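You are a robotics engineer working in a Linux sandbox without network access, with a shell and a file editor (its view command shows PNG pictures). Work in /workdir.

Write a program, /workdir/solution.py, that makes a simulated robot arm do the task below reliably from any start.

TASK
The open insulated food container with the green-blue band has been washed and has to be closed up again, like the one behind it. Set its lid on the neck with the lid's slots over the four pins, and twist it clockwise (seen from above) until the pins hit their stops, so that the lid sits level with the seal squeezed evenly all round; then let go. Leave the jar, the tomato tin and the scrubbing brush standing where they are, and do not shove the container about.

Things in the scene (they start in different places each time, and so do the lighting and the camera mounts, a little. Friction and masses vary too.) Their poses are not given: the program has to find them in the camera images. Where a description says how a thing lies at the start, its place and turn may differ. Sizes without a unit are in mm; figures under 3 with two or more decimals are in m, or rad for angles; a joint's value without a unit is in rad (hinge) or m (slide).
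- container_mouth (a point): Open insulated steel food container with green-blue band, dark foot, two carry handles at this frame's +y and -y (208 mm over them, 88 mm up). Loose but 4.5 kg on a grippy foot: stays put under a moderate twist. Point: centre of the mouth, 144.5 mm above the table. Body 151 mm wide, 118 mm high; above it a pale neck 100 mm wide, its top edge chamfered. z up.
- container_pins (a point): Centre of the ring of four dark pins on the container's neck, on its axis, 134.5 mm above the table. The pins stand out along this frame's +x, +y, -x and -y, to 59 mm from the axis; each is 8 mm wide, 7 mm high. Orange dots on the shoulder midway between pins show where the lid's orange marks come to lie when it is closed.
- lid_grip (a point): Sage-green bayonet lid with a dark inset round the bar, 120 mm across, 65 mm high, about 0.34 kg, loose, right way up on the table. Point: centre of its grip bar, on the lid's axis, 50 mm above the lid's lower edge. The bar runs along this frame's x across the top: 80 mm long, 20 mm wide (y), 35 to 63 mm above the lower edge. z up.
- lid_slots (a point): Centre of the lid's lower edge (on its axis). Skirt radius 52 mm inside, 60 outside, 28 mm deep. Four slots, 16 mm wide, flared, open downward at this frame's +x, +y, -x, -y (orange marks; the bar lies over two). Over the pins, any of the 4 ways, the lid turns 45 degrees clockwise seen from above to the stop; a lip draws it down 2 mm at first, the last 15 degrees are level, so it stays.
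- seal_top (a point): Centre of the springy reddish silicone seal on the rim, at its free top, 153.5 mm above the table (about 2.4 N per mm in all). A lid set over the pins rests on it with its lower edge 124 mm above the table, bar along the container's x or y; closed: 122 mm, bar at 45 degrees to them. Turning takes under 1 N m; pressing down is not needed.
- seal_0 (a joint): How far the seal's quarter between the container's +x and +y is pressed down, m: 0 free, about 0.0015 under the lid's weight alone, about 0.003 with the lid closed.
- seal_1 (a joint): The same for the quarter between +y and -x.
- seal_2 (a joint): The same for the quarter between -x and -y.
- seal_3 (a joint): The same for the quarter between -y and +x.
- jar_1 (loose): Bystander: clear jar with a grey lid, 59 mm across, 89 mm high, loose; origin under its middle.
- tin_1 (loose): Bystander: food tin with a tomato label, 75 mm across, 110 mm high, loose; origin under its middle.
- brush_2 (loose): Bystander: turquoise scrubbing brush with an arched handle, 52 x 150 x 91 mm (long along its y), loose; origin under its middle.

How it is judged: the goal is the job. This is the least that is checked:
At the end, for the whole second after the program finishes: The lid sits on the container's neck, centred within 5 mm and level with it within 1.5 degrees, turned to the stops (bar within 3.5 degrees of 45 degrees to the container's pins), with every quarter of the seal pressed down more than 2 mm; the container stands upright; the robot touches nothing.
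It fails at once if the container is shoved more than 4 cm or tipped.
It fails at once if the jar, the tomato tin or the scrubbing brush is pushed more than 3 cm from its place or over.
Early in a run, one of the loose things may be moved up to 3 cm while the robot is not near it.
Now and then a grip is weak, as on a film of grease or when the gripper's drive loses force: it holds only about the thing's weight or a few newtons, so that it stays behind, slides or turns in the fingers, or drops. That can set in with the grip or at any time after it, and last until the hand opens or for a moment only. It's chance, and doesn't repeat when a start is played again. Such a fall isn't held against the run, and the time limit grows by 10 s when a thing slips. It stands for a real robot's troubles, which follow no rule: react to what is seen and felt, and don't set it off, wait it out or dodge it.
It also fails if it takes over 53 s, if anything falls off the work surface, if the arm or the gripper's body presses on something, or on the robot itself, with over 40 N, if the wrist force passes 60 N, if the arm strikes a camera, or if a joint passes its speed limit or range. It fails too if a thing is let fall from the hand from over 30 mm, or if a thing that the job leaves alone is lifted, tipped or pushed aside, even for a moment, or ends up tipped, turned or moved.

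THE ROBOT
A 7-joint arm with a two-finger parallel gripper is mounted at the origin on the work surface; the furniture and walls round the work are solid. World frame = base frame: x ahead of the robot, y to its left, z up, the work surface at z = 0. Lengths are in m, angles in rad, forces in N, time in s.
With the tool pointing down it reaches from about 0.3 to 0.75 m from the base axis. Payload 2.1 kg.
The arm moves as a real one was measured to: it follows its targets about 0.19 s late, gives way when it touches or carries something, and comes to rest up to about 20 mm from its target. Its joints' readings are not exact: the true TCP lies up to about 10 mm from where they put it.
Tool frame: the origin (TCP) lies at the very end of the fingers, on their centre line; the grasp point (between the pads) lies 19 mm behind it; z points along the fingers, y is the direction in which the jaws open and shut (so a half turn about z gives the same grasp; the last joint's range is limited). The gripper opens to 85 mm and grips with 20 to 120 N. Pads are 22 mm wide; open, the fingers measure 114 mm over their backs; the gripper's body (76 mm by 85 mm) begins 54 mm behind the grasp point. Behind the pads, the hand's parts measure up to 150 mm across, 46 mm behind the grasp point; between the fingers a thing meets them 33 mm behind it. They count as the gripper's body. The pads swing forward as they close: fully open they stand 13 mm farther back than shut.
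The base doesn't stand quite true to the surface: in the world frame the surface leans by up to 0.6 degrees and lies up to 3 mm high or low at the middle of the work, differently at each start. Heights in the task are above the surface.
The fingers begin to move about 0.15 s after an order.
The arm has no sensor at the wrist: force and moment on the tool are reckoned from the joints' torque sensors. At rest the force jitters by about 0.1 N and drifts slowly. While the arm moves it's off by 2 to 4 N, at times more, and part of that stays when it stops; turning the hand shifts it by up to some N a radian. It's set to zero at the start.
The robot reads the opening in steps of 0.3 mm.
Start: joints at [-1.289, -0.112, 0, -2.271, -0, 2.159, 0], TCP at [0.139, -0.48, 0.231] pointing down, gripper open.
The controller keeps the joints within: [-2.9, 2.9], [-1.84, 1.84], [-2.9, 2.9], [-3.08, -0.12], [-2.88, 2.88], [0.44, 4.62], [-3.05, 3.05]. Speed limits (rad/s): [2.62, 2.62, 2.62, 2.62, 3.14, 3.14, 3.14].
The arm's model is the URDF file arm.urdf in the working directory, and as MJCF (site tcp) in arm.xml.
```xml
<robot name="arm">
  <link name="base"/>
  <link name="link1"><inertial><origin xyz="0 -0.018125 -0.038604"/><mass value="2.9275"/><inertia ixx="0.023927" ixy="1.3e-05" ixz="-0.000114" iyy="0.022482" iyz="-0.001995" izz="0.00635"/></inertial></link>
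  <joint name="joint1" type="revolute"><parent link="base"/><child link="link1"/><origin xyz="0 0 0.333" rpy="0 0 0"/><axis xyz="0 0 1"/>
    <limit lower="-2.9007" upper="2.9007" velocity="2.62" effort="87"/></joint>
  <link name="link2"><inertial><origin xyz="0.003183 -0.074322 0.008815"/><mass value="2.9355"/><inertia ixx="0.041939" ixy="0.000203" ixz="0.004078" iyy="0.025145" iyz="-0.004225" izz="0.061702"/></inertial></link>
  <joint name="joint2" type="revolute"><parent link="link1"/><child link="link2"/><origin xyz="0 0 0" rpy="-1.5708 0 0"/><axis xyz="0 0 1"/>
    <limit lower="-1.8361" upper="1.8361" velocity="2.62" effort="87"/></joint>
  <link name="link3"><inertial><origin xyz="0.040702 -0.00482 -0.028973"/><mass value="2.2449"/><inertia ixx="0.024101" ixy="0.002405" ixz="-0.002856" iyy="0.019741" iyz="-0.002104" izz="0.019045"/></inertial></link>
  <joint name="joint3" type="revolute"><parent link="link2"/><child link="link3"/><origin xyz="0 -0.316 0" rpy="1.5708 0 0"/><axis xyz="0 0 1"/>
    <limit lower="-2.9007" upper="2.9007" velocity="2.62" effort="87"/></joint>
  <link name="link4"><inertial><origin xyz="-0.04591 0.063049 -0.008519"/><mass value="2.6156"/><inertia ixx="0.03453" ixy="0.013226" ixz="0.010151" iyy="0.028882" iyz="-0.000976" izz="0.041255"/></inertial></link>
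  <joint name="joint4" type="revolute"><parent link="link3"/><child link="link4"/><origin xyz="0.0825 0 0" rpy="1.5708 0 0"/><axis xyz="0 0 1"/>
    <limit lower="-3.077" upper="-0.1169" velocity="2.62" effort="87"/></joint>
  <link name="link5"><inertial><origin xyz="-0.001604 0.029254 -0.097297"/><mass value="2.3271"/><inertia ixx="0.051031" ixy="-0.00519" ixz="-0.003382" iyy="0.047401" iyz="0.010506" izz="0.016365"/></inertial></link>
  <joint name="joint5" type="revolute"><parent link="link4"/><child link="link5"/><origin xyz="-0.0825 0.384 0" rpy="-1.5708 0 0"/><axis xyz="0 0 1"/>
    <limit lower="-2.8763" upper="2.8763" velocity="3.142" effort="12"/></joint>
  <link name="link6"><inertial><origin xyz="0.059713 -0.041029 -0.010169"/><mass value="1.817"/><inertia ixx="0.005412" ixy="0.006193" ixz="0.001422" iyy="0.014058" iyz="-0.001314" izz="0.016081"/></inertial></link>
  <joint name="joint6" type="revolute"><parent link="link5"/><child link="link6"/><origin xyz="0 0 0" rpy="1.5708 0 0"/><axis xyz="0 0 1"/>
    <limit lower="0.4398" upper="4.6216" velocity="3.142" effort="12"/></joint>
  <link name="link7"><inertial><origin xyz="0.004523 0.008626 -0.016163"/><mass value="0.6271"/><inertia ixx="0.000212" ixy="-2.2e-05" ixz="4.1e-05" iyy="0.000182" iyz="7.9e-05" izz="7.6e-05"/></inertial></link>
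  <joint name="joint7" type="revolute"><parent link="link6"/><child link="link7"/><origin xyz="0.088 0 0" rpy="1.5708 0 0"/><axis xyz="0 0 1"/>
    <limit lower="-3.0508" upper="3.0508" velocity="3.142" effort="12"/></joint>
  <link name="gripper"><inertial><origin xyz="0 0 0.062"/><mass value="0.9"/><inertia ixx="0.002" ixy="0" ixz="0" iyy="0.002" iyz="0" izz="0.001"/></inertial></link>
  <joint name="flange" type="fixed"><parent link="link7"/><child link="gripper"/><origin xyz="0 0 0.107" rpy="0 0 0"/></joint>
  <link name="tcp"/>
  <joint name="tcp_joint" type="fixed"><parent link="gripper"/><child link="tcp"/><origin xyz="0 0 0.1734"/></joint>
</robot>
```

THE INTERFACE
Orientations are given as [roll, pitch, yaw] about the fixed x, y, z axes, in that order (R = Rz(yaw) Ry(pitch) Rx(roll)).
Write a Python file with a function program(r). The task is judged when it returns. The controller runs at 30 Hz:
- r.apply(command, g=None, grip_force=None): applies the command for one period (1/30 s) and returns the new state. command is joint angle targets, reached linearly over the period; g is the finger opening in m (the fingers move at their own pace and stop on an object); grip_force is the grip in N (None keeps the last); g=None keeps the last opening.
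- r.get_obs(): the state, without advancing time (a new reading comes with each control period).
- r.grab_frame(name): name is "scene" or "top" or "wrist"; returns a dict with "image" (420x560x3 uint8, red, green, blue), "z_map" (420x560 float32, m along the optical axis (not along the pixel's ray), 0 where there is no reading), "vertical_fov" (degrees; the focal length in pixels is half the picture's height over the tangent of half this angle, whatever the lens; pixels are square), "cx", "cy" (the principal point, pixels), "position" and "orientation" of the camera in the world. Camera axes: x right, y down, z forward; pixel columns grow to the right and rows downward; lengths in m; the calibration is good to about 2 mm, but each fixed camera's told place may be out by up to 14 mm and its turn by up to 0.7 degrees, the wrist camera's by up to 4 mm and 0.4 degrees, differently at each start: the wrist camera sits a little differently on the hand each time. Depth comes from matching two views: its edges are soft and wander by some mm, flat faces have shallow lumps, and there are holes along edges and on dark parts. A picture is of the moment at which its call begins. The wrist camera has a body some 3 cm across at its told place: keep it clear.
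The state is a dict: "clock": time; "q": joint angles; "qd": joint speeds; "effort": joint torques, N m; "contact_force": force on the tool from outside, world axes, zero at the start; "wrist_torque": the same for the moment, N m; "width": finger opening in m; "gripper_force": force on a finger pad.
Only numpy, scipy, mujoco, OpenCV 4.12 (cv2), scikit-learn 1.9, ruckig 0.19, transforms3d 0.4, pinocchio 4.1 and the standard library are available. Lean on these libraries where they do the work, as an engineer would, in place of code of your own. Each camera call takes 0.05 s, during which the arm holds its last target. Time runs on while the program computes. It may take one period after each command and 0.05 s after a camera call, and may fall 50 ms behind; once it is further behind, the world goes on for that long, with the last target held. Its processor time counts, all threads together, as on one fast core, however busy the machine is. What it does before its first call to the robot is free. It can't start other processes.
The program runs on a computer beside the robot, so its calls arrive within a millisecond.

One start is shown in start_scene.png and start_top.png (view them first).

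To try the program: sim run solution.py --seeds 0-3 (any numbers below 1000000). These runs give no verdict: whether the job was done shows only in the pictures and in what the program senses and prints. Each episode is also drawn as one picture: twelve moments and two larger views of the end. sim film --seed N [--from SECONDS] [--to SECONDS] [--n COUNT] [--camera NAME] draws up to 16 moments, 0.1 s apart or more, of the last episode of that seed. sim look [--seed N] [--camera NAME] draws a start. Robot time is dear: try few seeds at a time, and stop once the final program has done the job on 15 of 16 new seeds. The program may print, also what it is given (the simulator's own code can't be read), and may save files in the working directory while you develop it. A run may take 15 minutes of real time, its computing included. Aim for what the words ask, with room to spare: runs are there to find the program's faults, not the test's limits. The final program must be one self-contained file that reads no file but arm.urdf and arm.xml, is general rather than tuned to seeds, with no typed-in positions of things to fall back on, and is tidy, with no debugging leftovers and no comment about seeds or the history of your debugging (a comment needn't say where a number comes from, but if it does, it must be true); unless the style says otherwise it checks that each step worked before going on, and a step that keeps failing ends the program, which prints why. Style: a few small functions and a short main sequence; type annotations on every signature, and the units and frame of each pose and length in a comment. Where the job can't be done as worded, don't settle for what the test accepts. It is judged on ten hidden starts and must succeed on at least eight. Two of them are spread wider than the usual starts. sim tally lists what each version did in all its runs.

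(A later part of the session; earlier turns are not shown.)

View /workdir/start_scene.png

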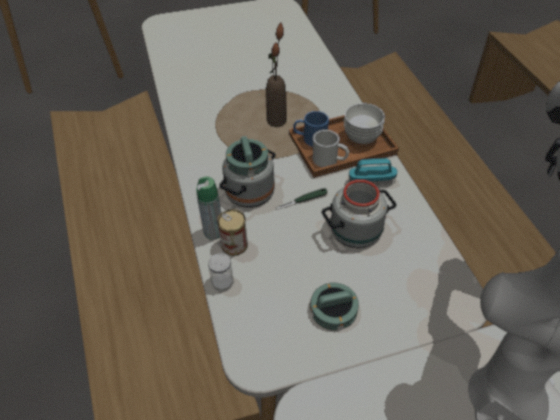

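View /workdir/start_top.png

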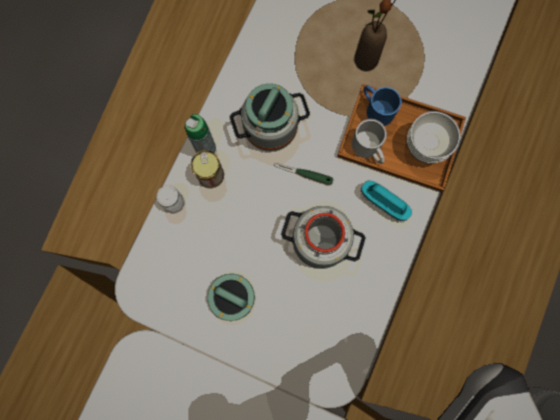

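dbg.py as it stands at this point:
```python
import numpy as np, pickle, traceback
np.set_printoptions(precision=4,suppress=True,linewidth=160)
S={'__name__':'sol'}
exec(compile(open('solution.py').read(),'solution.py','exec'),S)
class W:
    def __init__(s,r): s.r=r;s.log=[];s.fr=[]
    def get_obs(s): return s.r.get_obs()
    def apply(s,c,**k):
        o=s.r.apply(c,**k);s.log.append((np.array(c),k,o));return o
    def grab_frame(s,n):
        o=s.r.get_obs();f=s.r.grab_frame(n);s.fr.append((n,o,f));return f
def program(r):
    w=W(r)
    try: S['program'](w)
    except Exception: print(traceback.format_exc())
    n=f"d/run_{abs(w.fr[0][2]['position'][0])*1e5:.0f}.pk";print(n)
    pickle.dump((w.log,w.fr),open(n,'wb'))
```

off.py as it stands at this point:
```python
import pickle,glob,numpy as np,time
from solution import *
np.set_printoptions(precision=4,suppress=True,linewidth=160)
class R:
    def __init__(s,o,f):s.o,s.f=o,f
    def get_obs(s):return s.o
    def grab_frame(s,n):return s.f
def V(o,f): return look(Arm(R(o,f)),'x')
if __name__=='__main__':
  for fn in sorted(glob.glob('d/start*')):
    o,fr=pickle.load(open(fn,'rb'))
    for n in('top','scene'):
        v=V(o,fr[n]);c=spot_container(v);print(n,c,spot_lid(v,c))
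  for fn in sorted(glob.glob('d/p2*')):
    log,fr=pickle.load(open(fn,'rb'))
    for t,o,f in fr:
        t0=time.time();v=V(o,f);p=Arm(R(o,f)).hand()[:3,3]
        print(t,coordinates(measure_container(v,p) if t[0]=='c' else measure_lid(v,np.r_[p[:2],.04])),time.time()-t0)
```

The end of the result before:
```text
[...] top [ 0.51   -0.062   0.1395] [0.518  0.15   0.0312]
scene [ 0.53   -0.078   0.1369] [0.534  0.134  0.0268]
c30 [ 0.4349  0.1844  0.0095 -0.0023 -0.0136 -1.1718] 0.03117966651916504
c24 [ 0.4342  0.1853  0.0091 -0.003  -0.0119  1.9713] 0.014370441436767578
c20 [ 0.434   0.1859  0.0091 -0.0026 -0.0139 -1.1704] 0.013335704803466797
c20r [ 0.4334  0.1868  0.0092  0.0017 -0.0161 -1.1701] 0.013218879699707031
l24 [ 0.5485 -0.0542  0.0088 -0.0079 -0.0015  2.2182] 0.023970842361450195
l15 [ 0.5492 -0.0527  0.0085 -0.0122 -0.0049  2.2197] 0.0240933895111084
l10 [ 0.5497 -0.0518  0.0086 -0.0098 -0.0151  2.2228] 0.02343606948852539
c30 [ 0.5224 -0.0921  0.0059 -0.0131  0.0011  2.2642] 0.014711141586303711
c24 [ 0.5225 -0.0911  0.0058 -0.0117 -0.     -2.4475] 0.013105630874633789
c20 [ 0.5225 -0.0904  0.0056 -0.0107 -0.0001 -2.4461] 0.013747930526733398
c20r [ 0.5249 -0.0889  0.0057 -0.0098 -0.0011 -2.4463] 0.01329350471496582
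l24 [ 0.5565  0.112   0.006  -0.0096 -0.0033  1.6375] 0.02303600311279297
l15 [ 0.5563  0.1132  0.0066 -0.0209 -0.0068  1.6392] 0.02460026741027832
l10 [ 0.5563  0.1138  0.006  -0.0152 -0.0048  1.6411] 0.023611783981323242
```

```bash
cd /workdir; sim run dbg.py --seeds 0-2
```

```text
seed 0: ran (23.77 s, 0.06 s of it while the program computed)
  peaks (forces smoothed over 0.04 s; joint_speed as a share of its limit): {'wrist_N': 8.08, 'joint_speed': 0.59}
  printed:
    [ 0.4349  0.1846  0.0091 -0.0025 -0.0137  0.3983] [ 0.55   -0.0534  0.0091 -0.0163 -0.021  -0.9236]
    grasped 8.7167
    lined 12.3 [ 0.4339  0.1856  0.0092 -0.0027 -0.0132  0.3998] [ 0.0021 -0.0007  0.0362 -0.0156  0.0222 -0.0084]
    seated 15.7667 [-0.0022  0.0012  0.1267  0.0004 -0.0031  0.0015]
    twisted 19.3167 [-0.001  -0.0007  0.1218 -0.0191 -0.0044 -0.8527]
    end 22.4167 [ 0.4339  0.1844  0.0092 -0.0039 -0.013   0.3233] [-0.0004 -0.      0.122  -0.002  -0.0039 -0.7788]
    d/run_38161.pk
seed 1: ran (22.63 s, 0.08 s of it while the program computed)
  peaks (forces smoothed over 0.04 s; joint_speed as a share of its limit): {'wrist_N': 6.07, 'joint_speed': 0.57}
  printed:
    [ 0.5229 -0.0908  0.0058 -0.0107 -0.0019 -2.4478] [ 0.5619  0.1095  0.0059 -0.0095 -0.0045  1.6371]
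    grasped 8.1167
    lined 11.3333 [ 0.5249 -0.0895  0.0059 -0.0106 -0.0014  0.6941] [-0.0007  0.0031  0.038  -0.0016 -0.021  -0.002 ]
    seated 14.8 [-0.0014  0.0022  0.1236  0.0043  0.0024  0.0016]
    twisted 18.35 [-0.0016  0.0024  0.1215  0.0123 -0.0078 -0.846 ]
    end 21.25 [ 0.5246 -0.0897  0.0058 -0.0109 -0.0011  0.6386] [-0.      0.0002  0.122  -0.0054 -0.0005 -0.7837]
    d/run_38276.pk
seed 2: ran (24.47 s, 0.06 s of it while the program computed)
  peaks (forces smoothed over 0.04 s; joint_speed as a share of its limit): {'wrist_N': 8.93, 'joint_speed': 0.54}
  printed:
    [ 0.5395  0.1819  0.006   0.0032 -0.0101 -1.1066] [ 0.4483 -0.2108  0.0025 -0.0062 -0.0058 -1.6339]
    grasped 8.8167
    lined 13.1667 [ 0.5389  0.1829  0.0059  0.004  -0.0109  0.4688] [ 0.0019 -0.0001  0.0381 -0.0102 -0.0172 -0.0015]
    seated 16.6333 [ 0.0019 -0.      0.1218  0.0004  0.0026  0.0003]
    twisted 20.1833 [ 0.0014 -0.0007  0.1207 -0.0031 -0.005  -0.8676]
    end 23.1167 [ 0.5401  0.183   0.006   0.0028 -0.0104  0.3894] [-0.0007 -0.0001  0.1209 -0.0126  0.0219 -3.9273]
    d/run_36203.pk
seed 0 drawn, picture: /workdir/pics/film_9_0.png
seed 1 drawn, picture: /workdir/pics/film_9_1.png
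seed 2 drawn, picture: /workdir/pics/film_9_2.png
3 run
```

```bash
cd /workdir; cat > t4.py <<'E'
import sys
from off import *
ims=[]
for fn in sys.argv[1:]:
    log,fr=pickle.load(open(fn,'rb'));a=Arm(R(*fr[0][1:]))
    w=[x for x in fr if x[0]=='wrist'];ims.append(np.hstack([x[2]['image'][...,::-1] for x in w[-4:]]))
    t0,t1=w[-4][1]['clock'],w[-2][1]['clock']+1.
    y0=yaw_of(a.forward(w[-3][1]['q']))
    print(fn)
    for i,(c,k,o) in enumerate(log):
        if t0<o['clock']<t1 and i%(3 if o['clock']>t0+3.2 else 6)==0:
            h=a.forward(o['q']);hc=a.forward(c)
            print(f"{o['clock']:.2f} cmd {np.degrees(yaw_of(hc)-y0):6.1f} yaw {np.degrees(yaw_of(h)-y0):6.1f} z {h[2,3]*1e3:.1f} zc {hc[2,3]*1e3:.1f} F {o['contact_force'].round(1)} Tz {o['wrist_torque'][2]:.2f} e7 {o['effort'][6]:.2f} w {o['width']*1e3:.1f} g {o['gripper_force']:.0f}")
    for x in w[-4:-1]:
        a.state=x[1];v=V(*x[1:]);print(coordinates(held_lid(a,v)))
cv2.imwrite('a.png',np.vstack(ims))
E
python t4.py d/run_38161.pk d/run_38276.pk d/run_36203.pk
```

View /workdir/a.png

```text
d/run_38161.pk
12.33 cmd    0.8 yaw    1.1 z 233.4 zc 243.4 F [-7.4 -3.8 -3.9] Tz 0.39 e7 0.40 w 18.2 g 98
12.53 cmd    0.2 yaw    1.1 z 233.5 zc 236.2 F [-6.8 -3.8 -3.9] Tz 0.35 e7 0.58 w 18.2 g 98
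12.73 cmd   -0.5 yaw    1.0 z 228.9 zc 217.4 F [-8.1 -4.6 -2.5] Tz 0.41 e7 0.87 w 18.2 g 98
12.93 cmd   -0.7 yaw    0.3 z 212.0 zc 209.3 F [-7.4 -4.9 -3. ] Tz 0.38 e7 0.85 w 18.2 g 99
13.13 cmd   -0.8 yaw    0.1 z 199.0 zc 208.9 F [-7.6 -5.2 -3.8] Tz 0.40 e7 0.85 w 18.2 g 98
13.33 cmd   -0.9 yaw   -0.0 z 198.4 zc 212.4 F [-9.4 -4.9 -3.6] Tz 0.46 e7 0.94 w 18.2 g 98
13.53 cmd   -0.9 yaw   -0.1 z 200.5 zc 214.8 F [-8.1 -3.6 -3.8] Tz 0.39 e7 0.88 w 18.2 g 98
13.73 cmd   -0.9 yaw   -0.1 z 201.0 zc 216.4 F [-6.7 -4.9 -4.3] Tz 0.33 e7 0.82 w 18.2 g 98
13.93 cmd   -0.9 yaw   -0.1 z 202.9 zc 217.6 F [-8.5 -4.9 -4.2] Tz 0.41 e7 0.88 w 18.2 g 98
14.13 cmd   -0.9 yaw   -0.1 z 205.3 zc 214.5 F [-7.5 -4.3 -4.2] Tz 0.37 e7 0.82 w 18.2 g 98
14.33 cmd   -0.8 yaw   -0.1 z 203.1 zc 205.5 F [-6.9 -5.3 -4. ] Tz 0.35 e7 0.79 w 18.2 g 98
14.53 cmd   -0.8 yaw   -0.1 z 196.2 zc 200.9 F [-5.1 -3.5 -3.6] Tz 0.32 e7 0.78 w 18.2 g 98
14.73 cmd   -0.8 yaw   -0.1 z 195.5 zc 198.0 F [-5.8 -3.7 -3.9] Tz 0.36 e7 0.74 w 18.2 g 99
14.93 cmd   -0.8 yaw   -0.1 z 193.7 zc 190.2 F [-5.  -3.2 -3.3] Tz 0.31 e7 0.73 w 18.2 g 99
15.13 cmd   -0.8 yaw   -0.1 z 188.6 zc 182.2 F [-7.3 -3.3 -0.2] Tz 0.43 e7 0.85 w 18.2 g 99
15.33 cmd   -0.8 yaw   -0.0 z 183.1 zc 175.4 F [-5.2 -3.  -2.5] Tz 0.37 e7 0.79 w 18.2 g 99
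15.53 cmd   -0.8 yaw   -0.0 z 174.5 zc 174.7 F [-4.6 -4.6 -3.8] Tz 0.36 e7 0.81 w 18.2 g 99
15.63 cmd   -0.8 yaw    0.0 z 172.5 zc 174.7 F [-2.9 -3.4 -3.3] Tz 0.29 e7 0.72 w 18.2 g 99
15.73 cmd   -0.8 yaw    0.0 z 172.0 zc 174.7 F [-2.6 -3.  -3.1] Tz 0.27 e7 0.68 w 18.2 g 99
15.88 cmd   -0.8 yaw    0.0 z 172.0 zc 174.7 F [-3.2 -2.9 -3.2] Tz 0.32 e7 0.73 w 18.2 g 99
15.98 cmd   -1.7 yaw   -0.0 z 172.0 zc 174.7 F [-3.3 -2.3 -3.4] Tz 0.30 e7 0.76 w 18.2 g 99
16.08 cmd   -3.9 yaw   -0.3 z 172.0 zc 174.7 F [-3.5 -2.  -3.5] Tz 0.34 e7 0.86 w 18.2 g 99
16.18 cmd   -7.4 yaw   -1.5 z 172.0 zc 174.6 F [-3.8 -3.5 -3.6] Tz 0.35 e7 0.87 w 18.2 g 98
16.28 cmd  -11.4 yaw   -3.8 z 171.6 zc 174.6 F [-5.3 -1.8 -6.2] Tz 0.51 e7 1.02 w 18.2 g 98
16.38 cmd  -15.4 yaw   -7.0 z 170.8 zc 174.6 F [-3.8 -2.4 -6.1] Tz 0.43 e7 0.89 w 18.2 g 98
16.48 cmd  -19.4 yaw  -10.6 z 170.2 zc 174.6 F [-3.6 -1.4 -6.6] Tz 0.52 e7 0.96 w 18.2 g 98
16.58 cmd  -23.4 yaw  -14.3 z 169.5 zc 174.6 F [-4.1 -2.2 -6.1] Tz 0.56 e7 1.01 w 18.2 g 98
16.68 cmd  -27.4 yaw  -18.1 z 168.9 zc 174.6 F [-4.  -1.8 -7.1] Tz 0.62 e7 1.06 w 18.2 g 98
16.78 cmd  -31.4 yaw  -21.9 z 168.2 zc 174.6 F [-3.2 -2.2 -8.1] Tz 0.62 e7 1.07 w 18.2 g 98
16.88 cmd  -35.4 yaw  -25.8 z 167.6 zc 174.6 F [-3.7 -3.1 -5.1] Tz 0.52 e7 0.96 w 18.2 g 98
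16.98 cmd  -39.3 yaw  -29.8 z 167.3 zc 174.6 F [-3.2  0.3 -6.4] Tz 0.48 e7 0.91 w 18.2 g 98
17.08 cmd  -42.1 yaw  -33.7 z 167.3 zc 174.6 F [-4.8  0.9 -5.5] Tz 0.54 e7 0.96 w 18.2 g 98
17.18 cmd  -43.5 yaw  -37.2 z 167.3 zc 174.6 F [-3.9  0.6 -7.4] Tz 0.49 e7 0.90 w 18.2 g 98
17.28 cmd  -43.8 yaw  -39.6 z 167.2 zc 174.6 F [-3.2  0.1 -6.3] Tz 0.40 e7 0.81 w 18.2 g 98
17.38 cmd  -43.8 yaw  -40.9 z 167.2 zc 174.6 F [-3.4 -1.  -6.1] Tz 0.35 e7 0.78 w 18.2 g 98
17.48 cmd  -44.2 yaw  -41.5 z 167.2 zc 174.6 F [-4.9 -1.7 -6.4] Tz 0.38 e7 0.83 w 18.2 g 98
17.58 cmd  -44.8 yaw  -41.9 z 167.2 zc 174.6 F [-5.  -0.7 -7.2] Tz 0.41 e7 0.90 w 18.2 g 98
17.68 cmd  -45.3 yaw  -42.4 z 167.2 zc 174.6 F [-5.2 -0.1 -6.6] Tz 0.44 e7 0.93 w 18.2 g 98
17.78 cmd  -45.9 yaw  -42.9 z 167.2 zc 174.6 F [-4.8  1.3 -5.2] Tz 0.46 e7 0.97 w 18.2 g 99
17.88 cmd  -46.5 yaw  -43.3 z 167.2 zc 174.6 F [-3.3  1.4 -6.9] Tz 0.59 e7 1.03 w 18.2 g 98
17.98 cmd  -47.1 yaw  -43.7 z 167.3 zc 174.6 F [-2.2  0.7 -6.6] Tz 0.63 e7 1.10 w 18.2 g 98
18.08 cmd  -47.6 yaw  -44.1 z 167.3 zc 174.6 F [-1.6  1.6 -6.6] Tz 0.66 e7 1.15 w 18.2 g 98
18.18 cmd  -48.2 yaw  -44.6 z 167.3 zc 174.6 F [-3.1  0.9 -7. ] Tz 0.67 e7 1.13 w 18.2 g 98
18.28 cmd  -48.8 yaw  -45.1 z 167.3 zc 174.6 F [-3.1 -0.  -6.5] Tz 0.65 e7 1.12 w 18.2 g 99
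18.38 cmd  -49.3 yaw  -45.6 z 167.3 zc 174.6 F [-3.6 -0.3 -5. ] Tz 0.66 e7 1.13 w 18.2 g 99
18.48 cmd  -49.9 yaw  -46.2 z 167.3 zc 174.6 F [-3.6 -0.4 -4.1] Tz 0.65 e7 1.13 w 18.2 g 99
18.58 cmd  -50.5 yaw  -46.7 z 167.3 zc 174.6 F [-3.8 -0.2 -4. ] Tz 0.68 e7 1.14 w 18.2 g 99
18.68 cmd  -51.1 yaw  -47.2 z 167.3 zc 174.6 F [-5.3  1.  -4.3] Tz 0.75 e7 1.21 w 18.2 g 99
18.78 cmd  -51.6 yaw  -47.8 z 167.2 zc 174.6 F [-4.4  1.1 -4.7] Tz 0.73 e7 1.20 w 18.2 g 99
18.88 cmd  -51.8 yaw  -48.4 z 167.2 zc 174.6 F [-3.3 -0.6 -4.5] Tz 0.64 e7 1.10 w 18.2 g 99
18.98 cmd  -51.8 yaw  -48.7 z 167.2 zc 174.6 F [-3.8 -0.8 -4.6] Tz 0.64 e7 1.11 w 18.2 g 99
19.08 cmd  -51.8 yaw  -48.9 z 167.2 zc 174.6 F [-3.5 -0.7 -4.2] Tz 0.62 e7 1.09 w 18.2 g 99
19.18 cmd  -51.8 yaw  -48.9 z 167.2 zc 174.6 F [-2.8  0.1 -4.7] Tz 0.68 e7 1.15 w 18.2 g 99
19.28 cmd  -51.8 yaw  -48.9 z 167.2 zc 174.6 F [-2.9  0.3 -4.8] Tz 0.68 e7 1.14 w 18.2 g 99
19.43 cmd  -48.9 yaw  -48.9 z 167.2 zc 167.2 F [-2.8  0.4 -4.7] Tz 0.68 e7 1.13 w 18.2 g 99
19.53 cmd  -48.9 yaw  -48.9 z 167.1 zc 167.2 F [-2.4  0.3 -1.6] Tz 0.57 e7 0.12 w 18.2 g 99
19.63 cmd  -48.9 yaw  -48.9 z 167.1 zc 167.2 F [-2.1  0.6 -1.5] Tz 0.57 e7 0.10 w 18.2 g 99
19.73 cmd  -48.9 yaw  -48.9 z 167.1 zc 167.2 F [-2.1  0.5 -1.3] Tz 0.57 e7 0.11 w 18.2 g 99
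19.83 cmd  -48.9 yaw  -48.9 z 166.6 zc 167.2 F [-4.1 -0.4 -0.4] Tz 0.11 e7 0.13 w 29.0 g 0
19.93 cmd  -48.9 yaw  -48.9 z 166.4 zc 167.2 F [-4.7 -0.6 -0.5] Tz 0.14 e7 0.16 w 44.0 g 0
20.03 cmd  -48.9 yaw  -48.9 z 166.4 zc 167.2 F [-4.6 -0.2 -0.1] Tz 0.15 e7 0.17 w 54.8 g 0
20.13 cmd  -48.9 yaw  -48.9 z 166.4 zc 167.2 F [-4.7  0.1 -0. ] Tz 0.15 e7 0.18 w 55.1 g 0
20.23 cmd  -49.0 yaw  -48.9 z 166.4 zc 168.5 F [-4.6 -0.3 -0.3] Tz 0.14 e7 0.17 w 55.1 g 0
[-0.0013  0.0013 -0.0362  0.0158 -0.0221  0.0087]
[-0.0016  0.0006 -0.0369 -0.0048 -0.005   0.002 ]
[-0.0017  0.0009 -0.037   0.003  -0.0016  0.0089]
d/run_38276.pk
11.53 cmd   -0.3 yaw   -0.8 z 231.3 zc 235.6 F [ 1.   5.7 -3.6] Tz 0.41 e7 0.24 w 18.2 g 98
11.73 cmd    0.1 yaw   -0.9 z 228.4 zc 217.4 F [ 0.8  7.4 -3.9] Tz 0.54 e7 0.08 w 18.2 g 98
11.93 cmd    0.4 yaw   -0.7 z 211.9 zc 207.2 F [-0.3  6.6 -2.6] Tz 0.52 e7 0.06 w 18.2 g 98
12.13 cmd    0.6 yaw   -0.3 z 197.7 zc 206.5 F [ 0.1  6.8 -4.1] Tz 0.53 e7 0.07 w 18.2 g 98
12.33 cmd    0.7 yaw   -0.0 z 196.1 zc 210.1 F [-0.1  6.2 -2.7] Tz 0.49 e7 0.01 w 18.2 g 98
12.53 cmd    0.7 yaw    0.0 z 196.4 zc 213.8 F [-0.5  7.2 -2.4] Tz 0.57 e7 0.12 w 18.2 g 98
12.73 cmd    0.6 yaw   -0.1 z 198.4 zc 217.0 F [-0.7  7.  -2.8] Tz 0.57 e7 0.09 w 18.2 g 98
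12.93 cmd    0.6 yaw   -0.1 z 202.0 zc 218.5 F [ 0.1  7.4 -4.3] Tz 0.56 e7 0.11 w 18.2 g 98
13.13 cmd    0.6 yaw   -0.0 z 204.1 zc 216.2 F [-0.3  6.2 -3.5] Tz 0.50 e7 0.12 w 18.2 g 98
13.33 cmd    0.5 yaw    0.0 z 203.7 zc 207.2 F [ 0.5  6.9 -3.4] Tz 0.51 e7 0.17 w 18.2 g 98
13.53 cmd    0.4 yaw    0.1 z 198.8 zc 200.2 F [ 0.6  6.4 -3.8] Tz 0.45 e7 0.17 w 18.2 g 98
13.73 cmd    0.4 yaw    0.0 z 193.8 zc 197.7 F [ 0.3  7.9 -3.4] Tz 0.63 e7 0.31 w 18.2 g 99
13.93 cmd    0.4 yaw    0.0 z 191.3 zc 190.0 F [-0.   7.4 -4.2] Tz 0.58 e7 0.29 w 18.2 g 98
14.13 cmd    0.4 yaw    0.0 z 184.3 zc 182.1 F [ 1.   6.6 -2. ] Tz 0.51 e7 0.23 w 18.2 g 99
14.33 cmd    0.4 yaw    0.0 z 176.5 zc 174.5 F [ 0.6  6.3 -2.2] Tz 0.51 e7 0.22 w 18.2 g 99
14.53 cmd    0.4 yaw    0.0 z 168.4 zc 173.1 F [ 1.   7.5 -2.3] Tz 0.56 e7 0.27 w 18.2 g 99
14.63 cmd    0.4 yaw   -0.0 z 167.4 zc 173.1 F [0.3 8.  0.1] Tz 0.60 e7 0.29 w 18.2 g 99
14.73 cmd    0.4 yaw   -0.0 z 167.4 zc 173.1 F [0.6 7.9 0.2] Tz 0.58 e7 0.29 w 18.2 g 99
14.88 cmd    0.4 yaw   -0.0 z 167.4 zc 173.1 F [ 0.3  8.  -0.1] Tz 0.60 e7 0.28 w 18.2 g 99
14.98 cmd   -0.1 yaw   -0.0 z 167.4 zc 173.1 F [0.2 8.  0. ] Tz 0.58 e7 0.30 w 18.2 g 99
15.08 cmd   -1.8 yaw   -0.0 z 167.4 zc 173.1 F [ 0.1  7.7 -0. ] Tz 0.57 e7 0.62 w 18.2 g 99
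15.18 cmd   -4.9 yaw   -0.2 z 167.4 zc 173.1 F [ 0.2  7.5 -0.2] Tz 0.60 e7 1.13 w 18.2 g 99
15.28 cmd   -8.9 yaw   -1.8 z 167.5 zc 173.1 F [-0.3  7.6 -0.7] Tz 0.66 e7 1.16 w 18.2 g 99
15.38 cmd  -12.9 yaw   -4.7 z 167.6 zc 173.1 F [ 0.7  6.3 -0.8] Tz 0.54 e7 1.01 w 18.2 g 99
15.48 cmd  -16.9 yaw   -8.3 z 167.6 zc 173.1 F [ 0.3  6.4 -0.3] Tz 0.56 e7 1.02 w 18.2 g 99
15.58 cmd  -20.9 yaw  -12.2 z 167.7 zc 173.1 F [-0.1  5.7 -1.4] Tz 0.53 e7 0.96 w 18.2 g 99
15.68 cmd  -24.9 yaw  -16.2 z 167.7 zc 173.1 F [ 0.2  7.7 -2.9] Tz 0.67 e7 1.09 w 18.2 g 99
15.78 cmd  -29.0 yaw  -20.1 z 167.1 zc 173.1 F [ 1.3  5.9 -5.4] Tz 0.66 e7 1.06 w 18.2 g 98
15.88 cmd  -33.0 yaw  -23.9 z 166.4 zc 173.1 F [ 1.5  5.6 -3.6] Tz 0.76 e7 1.18 w 18.2 g 98
15.98 cmd  -36.9 yaw  -27.8 z 165.8 zc 173.1 F [ 1.3  5.3 -4.9] Tz 0.72 e7 1.15 w 18.2 g 98
16.08 cmd  -40.2 yaw  -31.9 z 165.5 zc 173.1 F [ 2.4  3.9 -3.7] Tz 0.59 e7 1.02 w 18.2 g 98
16.18 cmd  -42.1 yaw  -35.6 z 165.4 zc 173.1 F [ 0.8  4.9 -3.8] Tz 0.62 e7 1.01 w 18.2 g 98
16.28 cmd  -42.6 yaw  -38.5 z 165.4 zc 173.1 F [ 2.5  4.8 -4.4] Tz 0.70 e7 1.06 w 18.2 g 98
16.38 cmd  -42.7 yaw  -40.1 z 165.4 zc 173.1 F [ 2.   2.9 -4.4] Tz 0.49 e7 0.87 w 18.2 g 98
16.48 cmd  -42.9 yaw  -40.9 z 165.4 zc 173.1 F [ 1.8  3.7 -4.5] Tz 0.57 e7 1.00 w 18.2 g 98
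16.58 cmd  -43.5 yaw  -41.3 z 165.4 zc 173.1 F [ 1.8  4.3 -3.8] Tz 0.59 e7 1.06 w 18.2 g 98
16.68 cmd  -44.0 yaw  -41.7 z 165.4 zc 173.1 F [ 0.9  4.1 -3.1] Tz 0.55 e7 1.02 w 18.2 g 98
16.78 cmd  -44.6 yaw  -42.3 z 165.4 zc 173.1 F [ 1.5  3.1 -3.9] Tz 0.51 e7 0.94 w 18.2 g 98
16.88 cmd  -45.2 yaw  -42.8 z 165.4 zc 173.1 F [ 1.8  4.  -4.2] Tz 0.59 e7 1.06 w 18.2 g 98
16.98 cmd  -45.8 yaw  -43.3 z 165.4 zc 173.1 F [ 1.4  3.2 -3.9] Tz 0.66 e7 1.10 w 18.2 g 98
17.08 cmd  -46.3 yaw  -43.7 z 165.4 zc 173.1 F [ 2.7  3.3 -4.2] Tz 0.74 e7 1.20 w 18.2 g 98
17.18 cmd  -46.9 yaw  -44.1 z 165.4 zc 173.1 F [ 2.6  4.9 -4. ] Tz 0.88 e7 1.36 w 18.2 g 98
17.28 cmd  -47.5 yaw  -44.6 z 165.4 zc 173.1 F [ 3.5  3.4 -3.5] Tz 0.80 e7 1.26 w 18.2 g 98
17.38 cmd  -48.1 yaw  -45.1 z 165.4 zc 173.1 F [ 4.   3.4 -5.2] Tz 0.90 e7 1.34 w 18.2 g 99
17.48 cmd  -48.6 yaw  -45.5 z 165.4 zc 173.1 F [ 3.1  3.7 -3.4] Tz 0.94 e7 1.40 w 18.2 g 99
17.58 cmd  -49.2 yaw  -46.1 z 165.4 zc 173.1 F [ 2.3  3.9 -2.7] Tz 0.96 e7 1.39 w 18.2 g 99
17.68 cmd  -49.8 yaw  -46.6 z 165.4 zc 173.1 F [ 1.3  3.8 -3.6] Tz 0.93 e7 1.38 w 18.2 g 99
17.78 cmd  -50.3 yaw  -47.2 z 165.4 zc 173.1 F [ 1.7  5.5 -2.1] Tz 1.06 e7 1.52 w 18.2 g 99
17.88 cmd  -50.6 yaw  -47.8 z 165.4 zc 173.1 F [ 1.9  4.3 -2. ] Tz 0.98 e7 1.44 w 18.2 g 99
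17.98 cmd  -50.7 yaw  -48.2 z 165.4 zc 173.1 F [ 0.1  3.8 -2.6] Tz 0.87 e7 1.32 w 18.2 g 99
18.08 cmd  -50.7 yaw  -48.5 z 165.4 zc 173.1 F [ 0.7  3.7 -2.6] Tz 0.89 e7 1.33 w 18.2 g 99
18.18 cmd  -50.7 yaw  -48.5 z 165.4 zc 173.1 F [ 1.2  3.1 -2.1] Tz 0.86 e7 1.32 w 18.2 g 99
18.28 cmd  -50.7 yaw  -48.6 z 165.4 zc 173.1 F [ 1.3  2.9 -1.8] Tz 0.85 e7 1.31 w 18.2 g 99
18.43 cmd  -48.6 yaw  -48.6 z 165.4 zc 165.4 F [ 1.   2.7 -2.1] Tz 0.84 e7 1.29 w 18.2 g 99
18.53 cmd  -48.6 yaw  -48.5 z 165.2 zc 165.4 F [0.9 3.2 2.2] Tz 0.81 e7 0.36 w 18.2 g 99
18.63 cmd  -48.6 yaw  -48.5 z 165.2 zc 165.4 F [1.  3.2 1.6] Tz 0.78 e7 0.32 w 18.2 g 99
18.73 cmd  -48.6 yaw  -48.5 z 165.2 zc 165.4 F [1.1 2.8 1.5] Tz 0.77 e7 0.33 w 18.2 g 99
18.83 cmd  -48.6 yaw  -48.5 z 164.8 zc 165.4 F [1.1 3.9 0.9] Tz 0.33 e7 0.32 w 24.1 g 0
18.93 cmd  -48.6 yaw  -48.5 z 164.2 zc 165.4 F [1.6 2.8 1.3] Tz 0.28 e7 0.28 w 38.9 g 0
19.03 cmd  -48.6 yaw  -48.5 z 164.1 zc 165.4 F [1.6 2.6 1. ] Tz 0.28 e7 0.26 w 53.7 g 0
19.13 cmd  -48.6 yaw  -48.5 z 164.1 zc 165.4 F [2.  3.  0.8] Tz 0.28 e7 0.25 w 55.1 g 0
19.23 cmd  -48.6 yaw  -48.5 z 164.1 zc 166.0 F [1.9 2.6 0.8] Tz 0.27 e7 0.26 w 55.1 g 0
19.33 cmd  -48.6 yaw  -48.5 z 164.1 zc 170.9 F [2.  2.7 0.8] Tz 0.29 e7 0.26 w 55.1 g 0
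[-0.0002 -0.0032 -0.038   0.0012  0.0213  0.0022]
[ 0.0002 -0.0032 -0.0378 -0.0008  0.0082  0.003 ]
[-0.0001 -0.0033 -0.0378 -0.0012  0.0116  0.0111]
d/run_36203.pk
13.33 cmd   -0.1 yaw    0.7 z 229.6 zc 245.2 F [-0.7  1.  -4.3] Tz -0.01 e7 0.13 w 18.2 g 99
13.53 cmd   -0.6 yaw    0.7 z 229.5 zc 229.3 F [-1.1  1.7 -3. ] Tz -0.06 e7 0.34 w 18.2 g 99
13.73 cmd   -1.0 yaw    0.5 z 218.7 zc 218.5 F [-0.6  1.2 -3.9] Tz -0.03 e7 0.42 w 18.2 g 99
13.93 cmd   -1.2 yaw    0.1 z 207.0 zc 212.9 F [-0.2  1.4 -4.8] Tz 0.03 e7 0.48 w 18.2 g 99
14.13 cmd   -1.2 yaw   -0.1 z 202.0 zc 210.9 F [-0.1  2.  -3.5] Tz 0.05 e7 0.53 w 18.2 g 99
14.33 cmd   -1.1 yaw   -0.2 z 201.2 zc 211.5 F [-0.7  2.1 -4. ] Tz 0.00 e7 0.43 w 18.2 g 99
14.53 cmd   -0.9 yaw   -0.3 z 202.3 zc 212.1 F [-1.5  1.5 -4.3] Tz -0.07 e7 0.37 w 18.2 g 99
14.73 cmd   -0.8 yaw   -0.1 z 202.9 zc 212.0 F [-0.5  1.4 -5.1] Tz 0.00 e7 0.44 w 18.2 g 99
14.93 cmd   -0.7 yaw    0.0 z 203.1 zc 210.8 F [-1.2  1.6 -5.1] Tz -0.07 e7 0.40 w 18.2 g 99
15.13 cmd   -0.8 yaw    0.0 z 202.1 zc 203.1 F [-2.5  1.6 -4. ] Tz -0.12 e7 0.33 w 18.2 g 99
15.33 cmd   -0.8 yaw    0.0 z 196.0 zc 196.9 F [-0.9  2.  -4. ] Tz -0.01 e7 0.46 w 18.2 g 99
15.53 cmd   -0.8 yaw    0.0 z 188.3 zc 195.3 F [-1.7  1.6 -3.7] Tz -0.07 e7 0.38 w 18.2 g 99
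15.73 cmd   -0.8 yaw    0.0 z 185.6 zc 188.1 F [-1.1  0.6 -3.6] Tz -0.06 e7 0.41 w 18.2 g 99
15.93 cmd   -0.8 yaw    0.0 z 180.9 zc 180.0 F [-1.7  1.3 -3.1] Tz -0.07 e7 0.39 w 18.2 g 99
16.13 cmd   -0.8 yaw    0.0 z 172.2 zc 172.2 F [-1.1  0.9 -4.6] Tz -0.05 e7 0.41 w 18.2 g 99
16.33 cmd   -0.7 yaw   -0.0 z 165.8 zc 169.7 F [-2.5  1.4  0.9] Tz 0.02 e7 0.46 w 18.2 g 99
16.43 cmd   -0.7 yaw    0.0 z 165.8 zc 169.7 F [-2.5  1.   1.4] Tz 0.03 e7 0.47 w 18.2 g 99
16.53 cmd   -0.7 yaw    0.0 z 165.8 zc 169.7 F [-2.2  1.1  1.4] Tz 0.05 e7 0.48 w 18.2 g 99
16.63 cmd   -0.7 yaw    0.0 z 165.8 zc 169.7 F [-2.4  1.3  1.6] Tz 0.03 e7 0.48 w 18.2 g 99
16.78 cmd   -0.9 yaw   -0.0 z 165.8 zc 169.7 F [-2.3  0.9  1.3] Tz 0.03 e7 0.46 w 18.2 g 99
16.88 cmd   -2.2 yaw   -0.0 z 165.8 zc 169.7 F [-2.5  0.7  1.5] Tz 0.07 e7 0.55 w 18.2 g 99
16.98 cmd   -4.9 yaw   -0.6 z 165.8 zc 169.7 F [-1.9  0.5  0.4] Tz 0.09 e7 0.61 w 18.2 g 99
17.08 cmd   -8.7 yaw   -2.2 z 165.8 zc 169.7 F [-3.   1.1  1.9] Tz 0.07 e7 0.57 w 18.2 g 99
17.18 cmd  -12.7 yaw   -4.9 z 165.8 zc 169.7 F [-2.9  0.9  1.3] Tz 0.03 e7 0.49 w 18.2 g 99
17.28 cmd  -16.7 yaw   -8.5 z 165.8 zc 169.7 F [-1.7  1.1  1.6] Tz 0.06 e7 0.49 w 18.2 g 99
17.38 cmd  -20.7 yaw  -12.3 z 165.9 zc 169.7 F [-3.3  0.2  1.6] Tz 0.06 e7 0.50 w 18.2 g 99
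17.48 cmd  -24.7 yaw  -16.2 z 165.9 zc 169.7 F [-2.8 -0.7  0.8] Tz 0.06 e7 0.50 w 18.2 g 99
17.58 cmd  -28.8 yaw  -20.1 z 165.9 zc 169.7 F [-3.4 -1.3  1.6] Tz 0.07 e7 0.50 w 18.2 g 99
17.68 cmd  -32.8 yaw  -24.1 z 165.7 zc 169.7 F [-1.1  1.5 -2.1] Tz 0.14 e7 0.58 w 18.2 g 99
17.78 cmd  -36.8 yaw  -28.0 z 165.1 zc 169.7 F [-1.5  1.3 -1.4] Tz 0.04 e7 0.45 w 18.2 g 99
17.88 cmd  -40.4 yaw  -32.0 z 165.0 zc 169.7 F [-0.7  0.5 -1.9] Tz 0.14 e7 0.52 w 18.2 g 99
17.98 cmd  -42.8 yaw  -35.9 z 164.9 zc 169.7 F [-1.   1.2 -1.3] Tz 0.12 e7 0.51 w 18.2 g 99
18.08 cmd  -43.7 yaw  -39.0 z 164.9 zc 169.7 F [-2.7  0.1  0.6] Tz 0.09 e7 0.46 w 18.2 g 99
18.18 cmd  -43.8 yaw  -41.0 z 164.8 zc 169.7 F [-3.1  0.4  1.4] Tz 0.10 e7 0.50 w 18.2 g 99
18.28 cmd  -43.9 yaw  -42.0 z 164.8 zc 169.7 F [-3.  -0.   1.8] Tz 0.09 e7 0.58 w 18.2 g 99
18.38 cmd  -44.4 yaw  -42.4 z 164.8 zc 169.7 F [-3.6  0.2  2. ] Tz 0.05 e7 0.52 w 18.2 g 99
18.48 cmd  -45.0 yaw  -42.8 z 164.8 zc 169.7 F [-4.4 -0.5  1.7] Tz 0.11 e7 0.58 w 18.2 g 99
18.58 cmd  -45.6 yaw  -43.1 z 164.8 zc 169.7 F [-5.5 -0.4  2.2] Tz 0.23 e7 0.72 w 18.2 g 100
18.68 cmd  -46.1 yaw  -43.4 z 164.7 zc 169.7 F [-5.7 -2.2  4.1] Tz 0.48 e7 0.95 w 18.2 g 100
18.78 cmd  -46.7 yaw  -43.8 z 164.7 zc 169.7 F [-6.6 -1.   4.8] Tz 0.41 e7 0.91 w 18.2 g 100
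18.88 cmd  -47.3 yaw  -44.2 z 164.7 zc 169.6 F [-6.7 -1.4  4.4] Tz 0.46 e7 0.95 w 18.2 g 100
18.98 cmd  -47.9 yaw  -44.7 z 164.7 zc 169.6 F [-6.9 -0.9  3.9] Tz 0.43 e7 0.92 w 18.2 g 100
19.08 cmd  -48.4 yaw  -45.3 z 164.7 zc 169.6 F [-4.8 -0.8  1.6] Tz 0.43 e7 0.88 w 18.2 g 100
19.18 cmd  -49.0 yaw  -45.9 z 164.7 zc 169.6 F [-3.9  0.2  0.3] Tz 0.44 e7 0.92 w 18.2 g 100
19.28 cmd  -49.6 yaw  -46.4 z 164.7 zc 169.6 F [-3.5 -0.2  1.7] Tz 0.51 e7 0.98 w 18.2 g 100
19.38 cmd  -50.2 yaw  -47.0 z 164.7 zc 169.6 F [-2.7 -0.9  0.9] Tz 0.55 e7 1.02 w 18.2 g 99
19.48 cmd  -50.7 yaw  -47.6 z 164.7 zc 169.6 F [-2.4 -0.  -0.1] Tz 0.54 e7 1.00 w 18.2 g 100
19.58 cmd  -51.3 yaw  -48.1 z 164.7 zc 169.6 F [-3.2  0.1  0.2] Tz 0.40 e7 0.86 w 18.2 g 99
19.68 cmd  -51.8 yaw  -48.7 z 164.7 zc 169.6 F [-1.5 -0.3 -0.7] Tz 0.48 e7 0.94 w 18.2 g 99
19.78 cmd  -51.8 yaw  -49.3 z 164.7 zc 169.6 F [-0.  -0.1 -0.5] Tz 0.54 e7 0.99 w 18.2 g 99
19.88 cmd  -51.8 yaw  -49.6 z 164.7 zc 169.6 F [-0.4 -0.  -1. ] Tz 0.50 e7 0.96 w 18.2 g 99
19.98 cmd  -51.8 yaw  -49.7 z 164.7 zc 169.6 F [ 0.   0.7 -1.6] Tz 0.50 e7 0.97 w 18.2 g 99
20.08 cmd  -51.8 yaw  -49.7 z 164.7 zc 169.6 F [-0.1  0.4 -1.8] Tz 0.50 e7 0.96 w 18.2 g 99
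20.18 cmd  -51.8 yaw  -49.7 z 164.7 zc 169.6 F [-0.6  0.4 -1.7] Tz 0.50 e7 0.95 w 18.2 g 99
20.33 cmd  -49.7 yaw  -49.7 z 164.7 zc 164.7 F [-0.5  0.2 -1.2] Tz 0.50 e7 0.20 w 18.2 g 99
20.43 cmd  -49.7 yaw  -49.7 z 164.7 zc 164.7 F [-0.9  0.1  0. ] Tz 0.43 e7 -0.03 w 18.2 g 99
20.53 cmd  -49.7 yaw  -49.7 z 164.6 zc 164.7 F [-0.8  0.2 -0.2] Tz 0.43 e7 -0.04 w 18.2 g 99
20.63 cmd  -49.7 yaw  -49.7 z 164.6 zc 164.7 F [ 0.6 -1.1 -2.6] Tz 0.37 e7 -0.02 w 19.6 g 22
20.73 cmd  -49.7 yaw  -49.7 z 163.8 zc 164.7 F [-0.7 -0.1 -0.9] Tz -0.05 e7 -0.06 w 34.1 g 0
20.83 cmd  -49.7 yaw  -49.7 z 163.5 zc 164.7 F [-0.1  0.2 -0.4] Tz -0.02 e7 -0.06 w 48.8 g 0
20.93 cmd  -49.7 yaw  -49.7 z 163.4 zc 164.7 F [-0.1  1.  -0.3] Tz -0.04 e7 -0.06 w 55.1 g 0
21.03 cmd  -49.7 yaw  -49.7 z 163.4 zc 164.9 F [ 0.3  1.3 -0.5] Tz -0.03 e7 -0.03 w 55.1 g 0
21.13 cmd  -49.8 yaw  -49.7 z 163.4 zc 167.8 F [ 0.1  1.6 -0.4] Tz -0.05 e7 -0.07 w 55.1 g 0
[-0.0027  0.0006 -0.038   0.0104  0.0176  0.0013]
[-0.0025  0.0004 -0.0376  0.0051  0.0075 -0.0017]
[-0.0026  0.0004 -0.0374  0.0074  0.007   0.0045]
```

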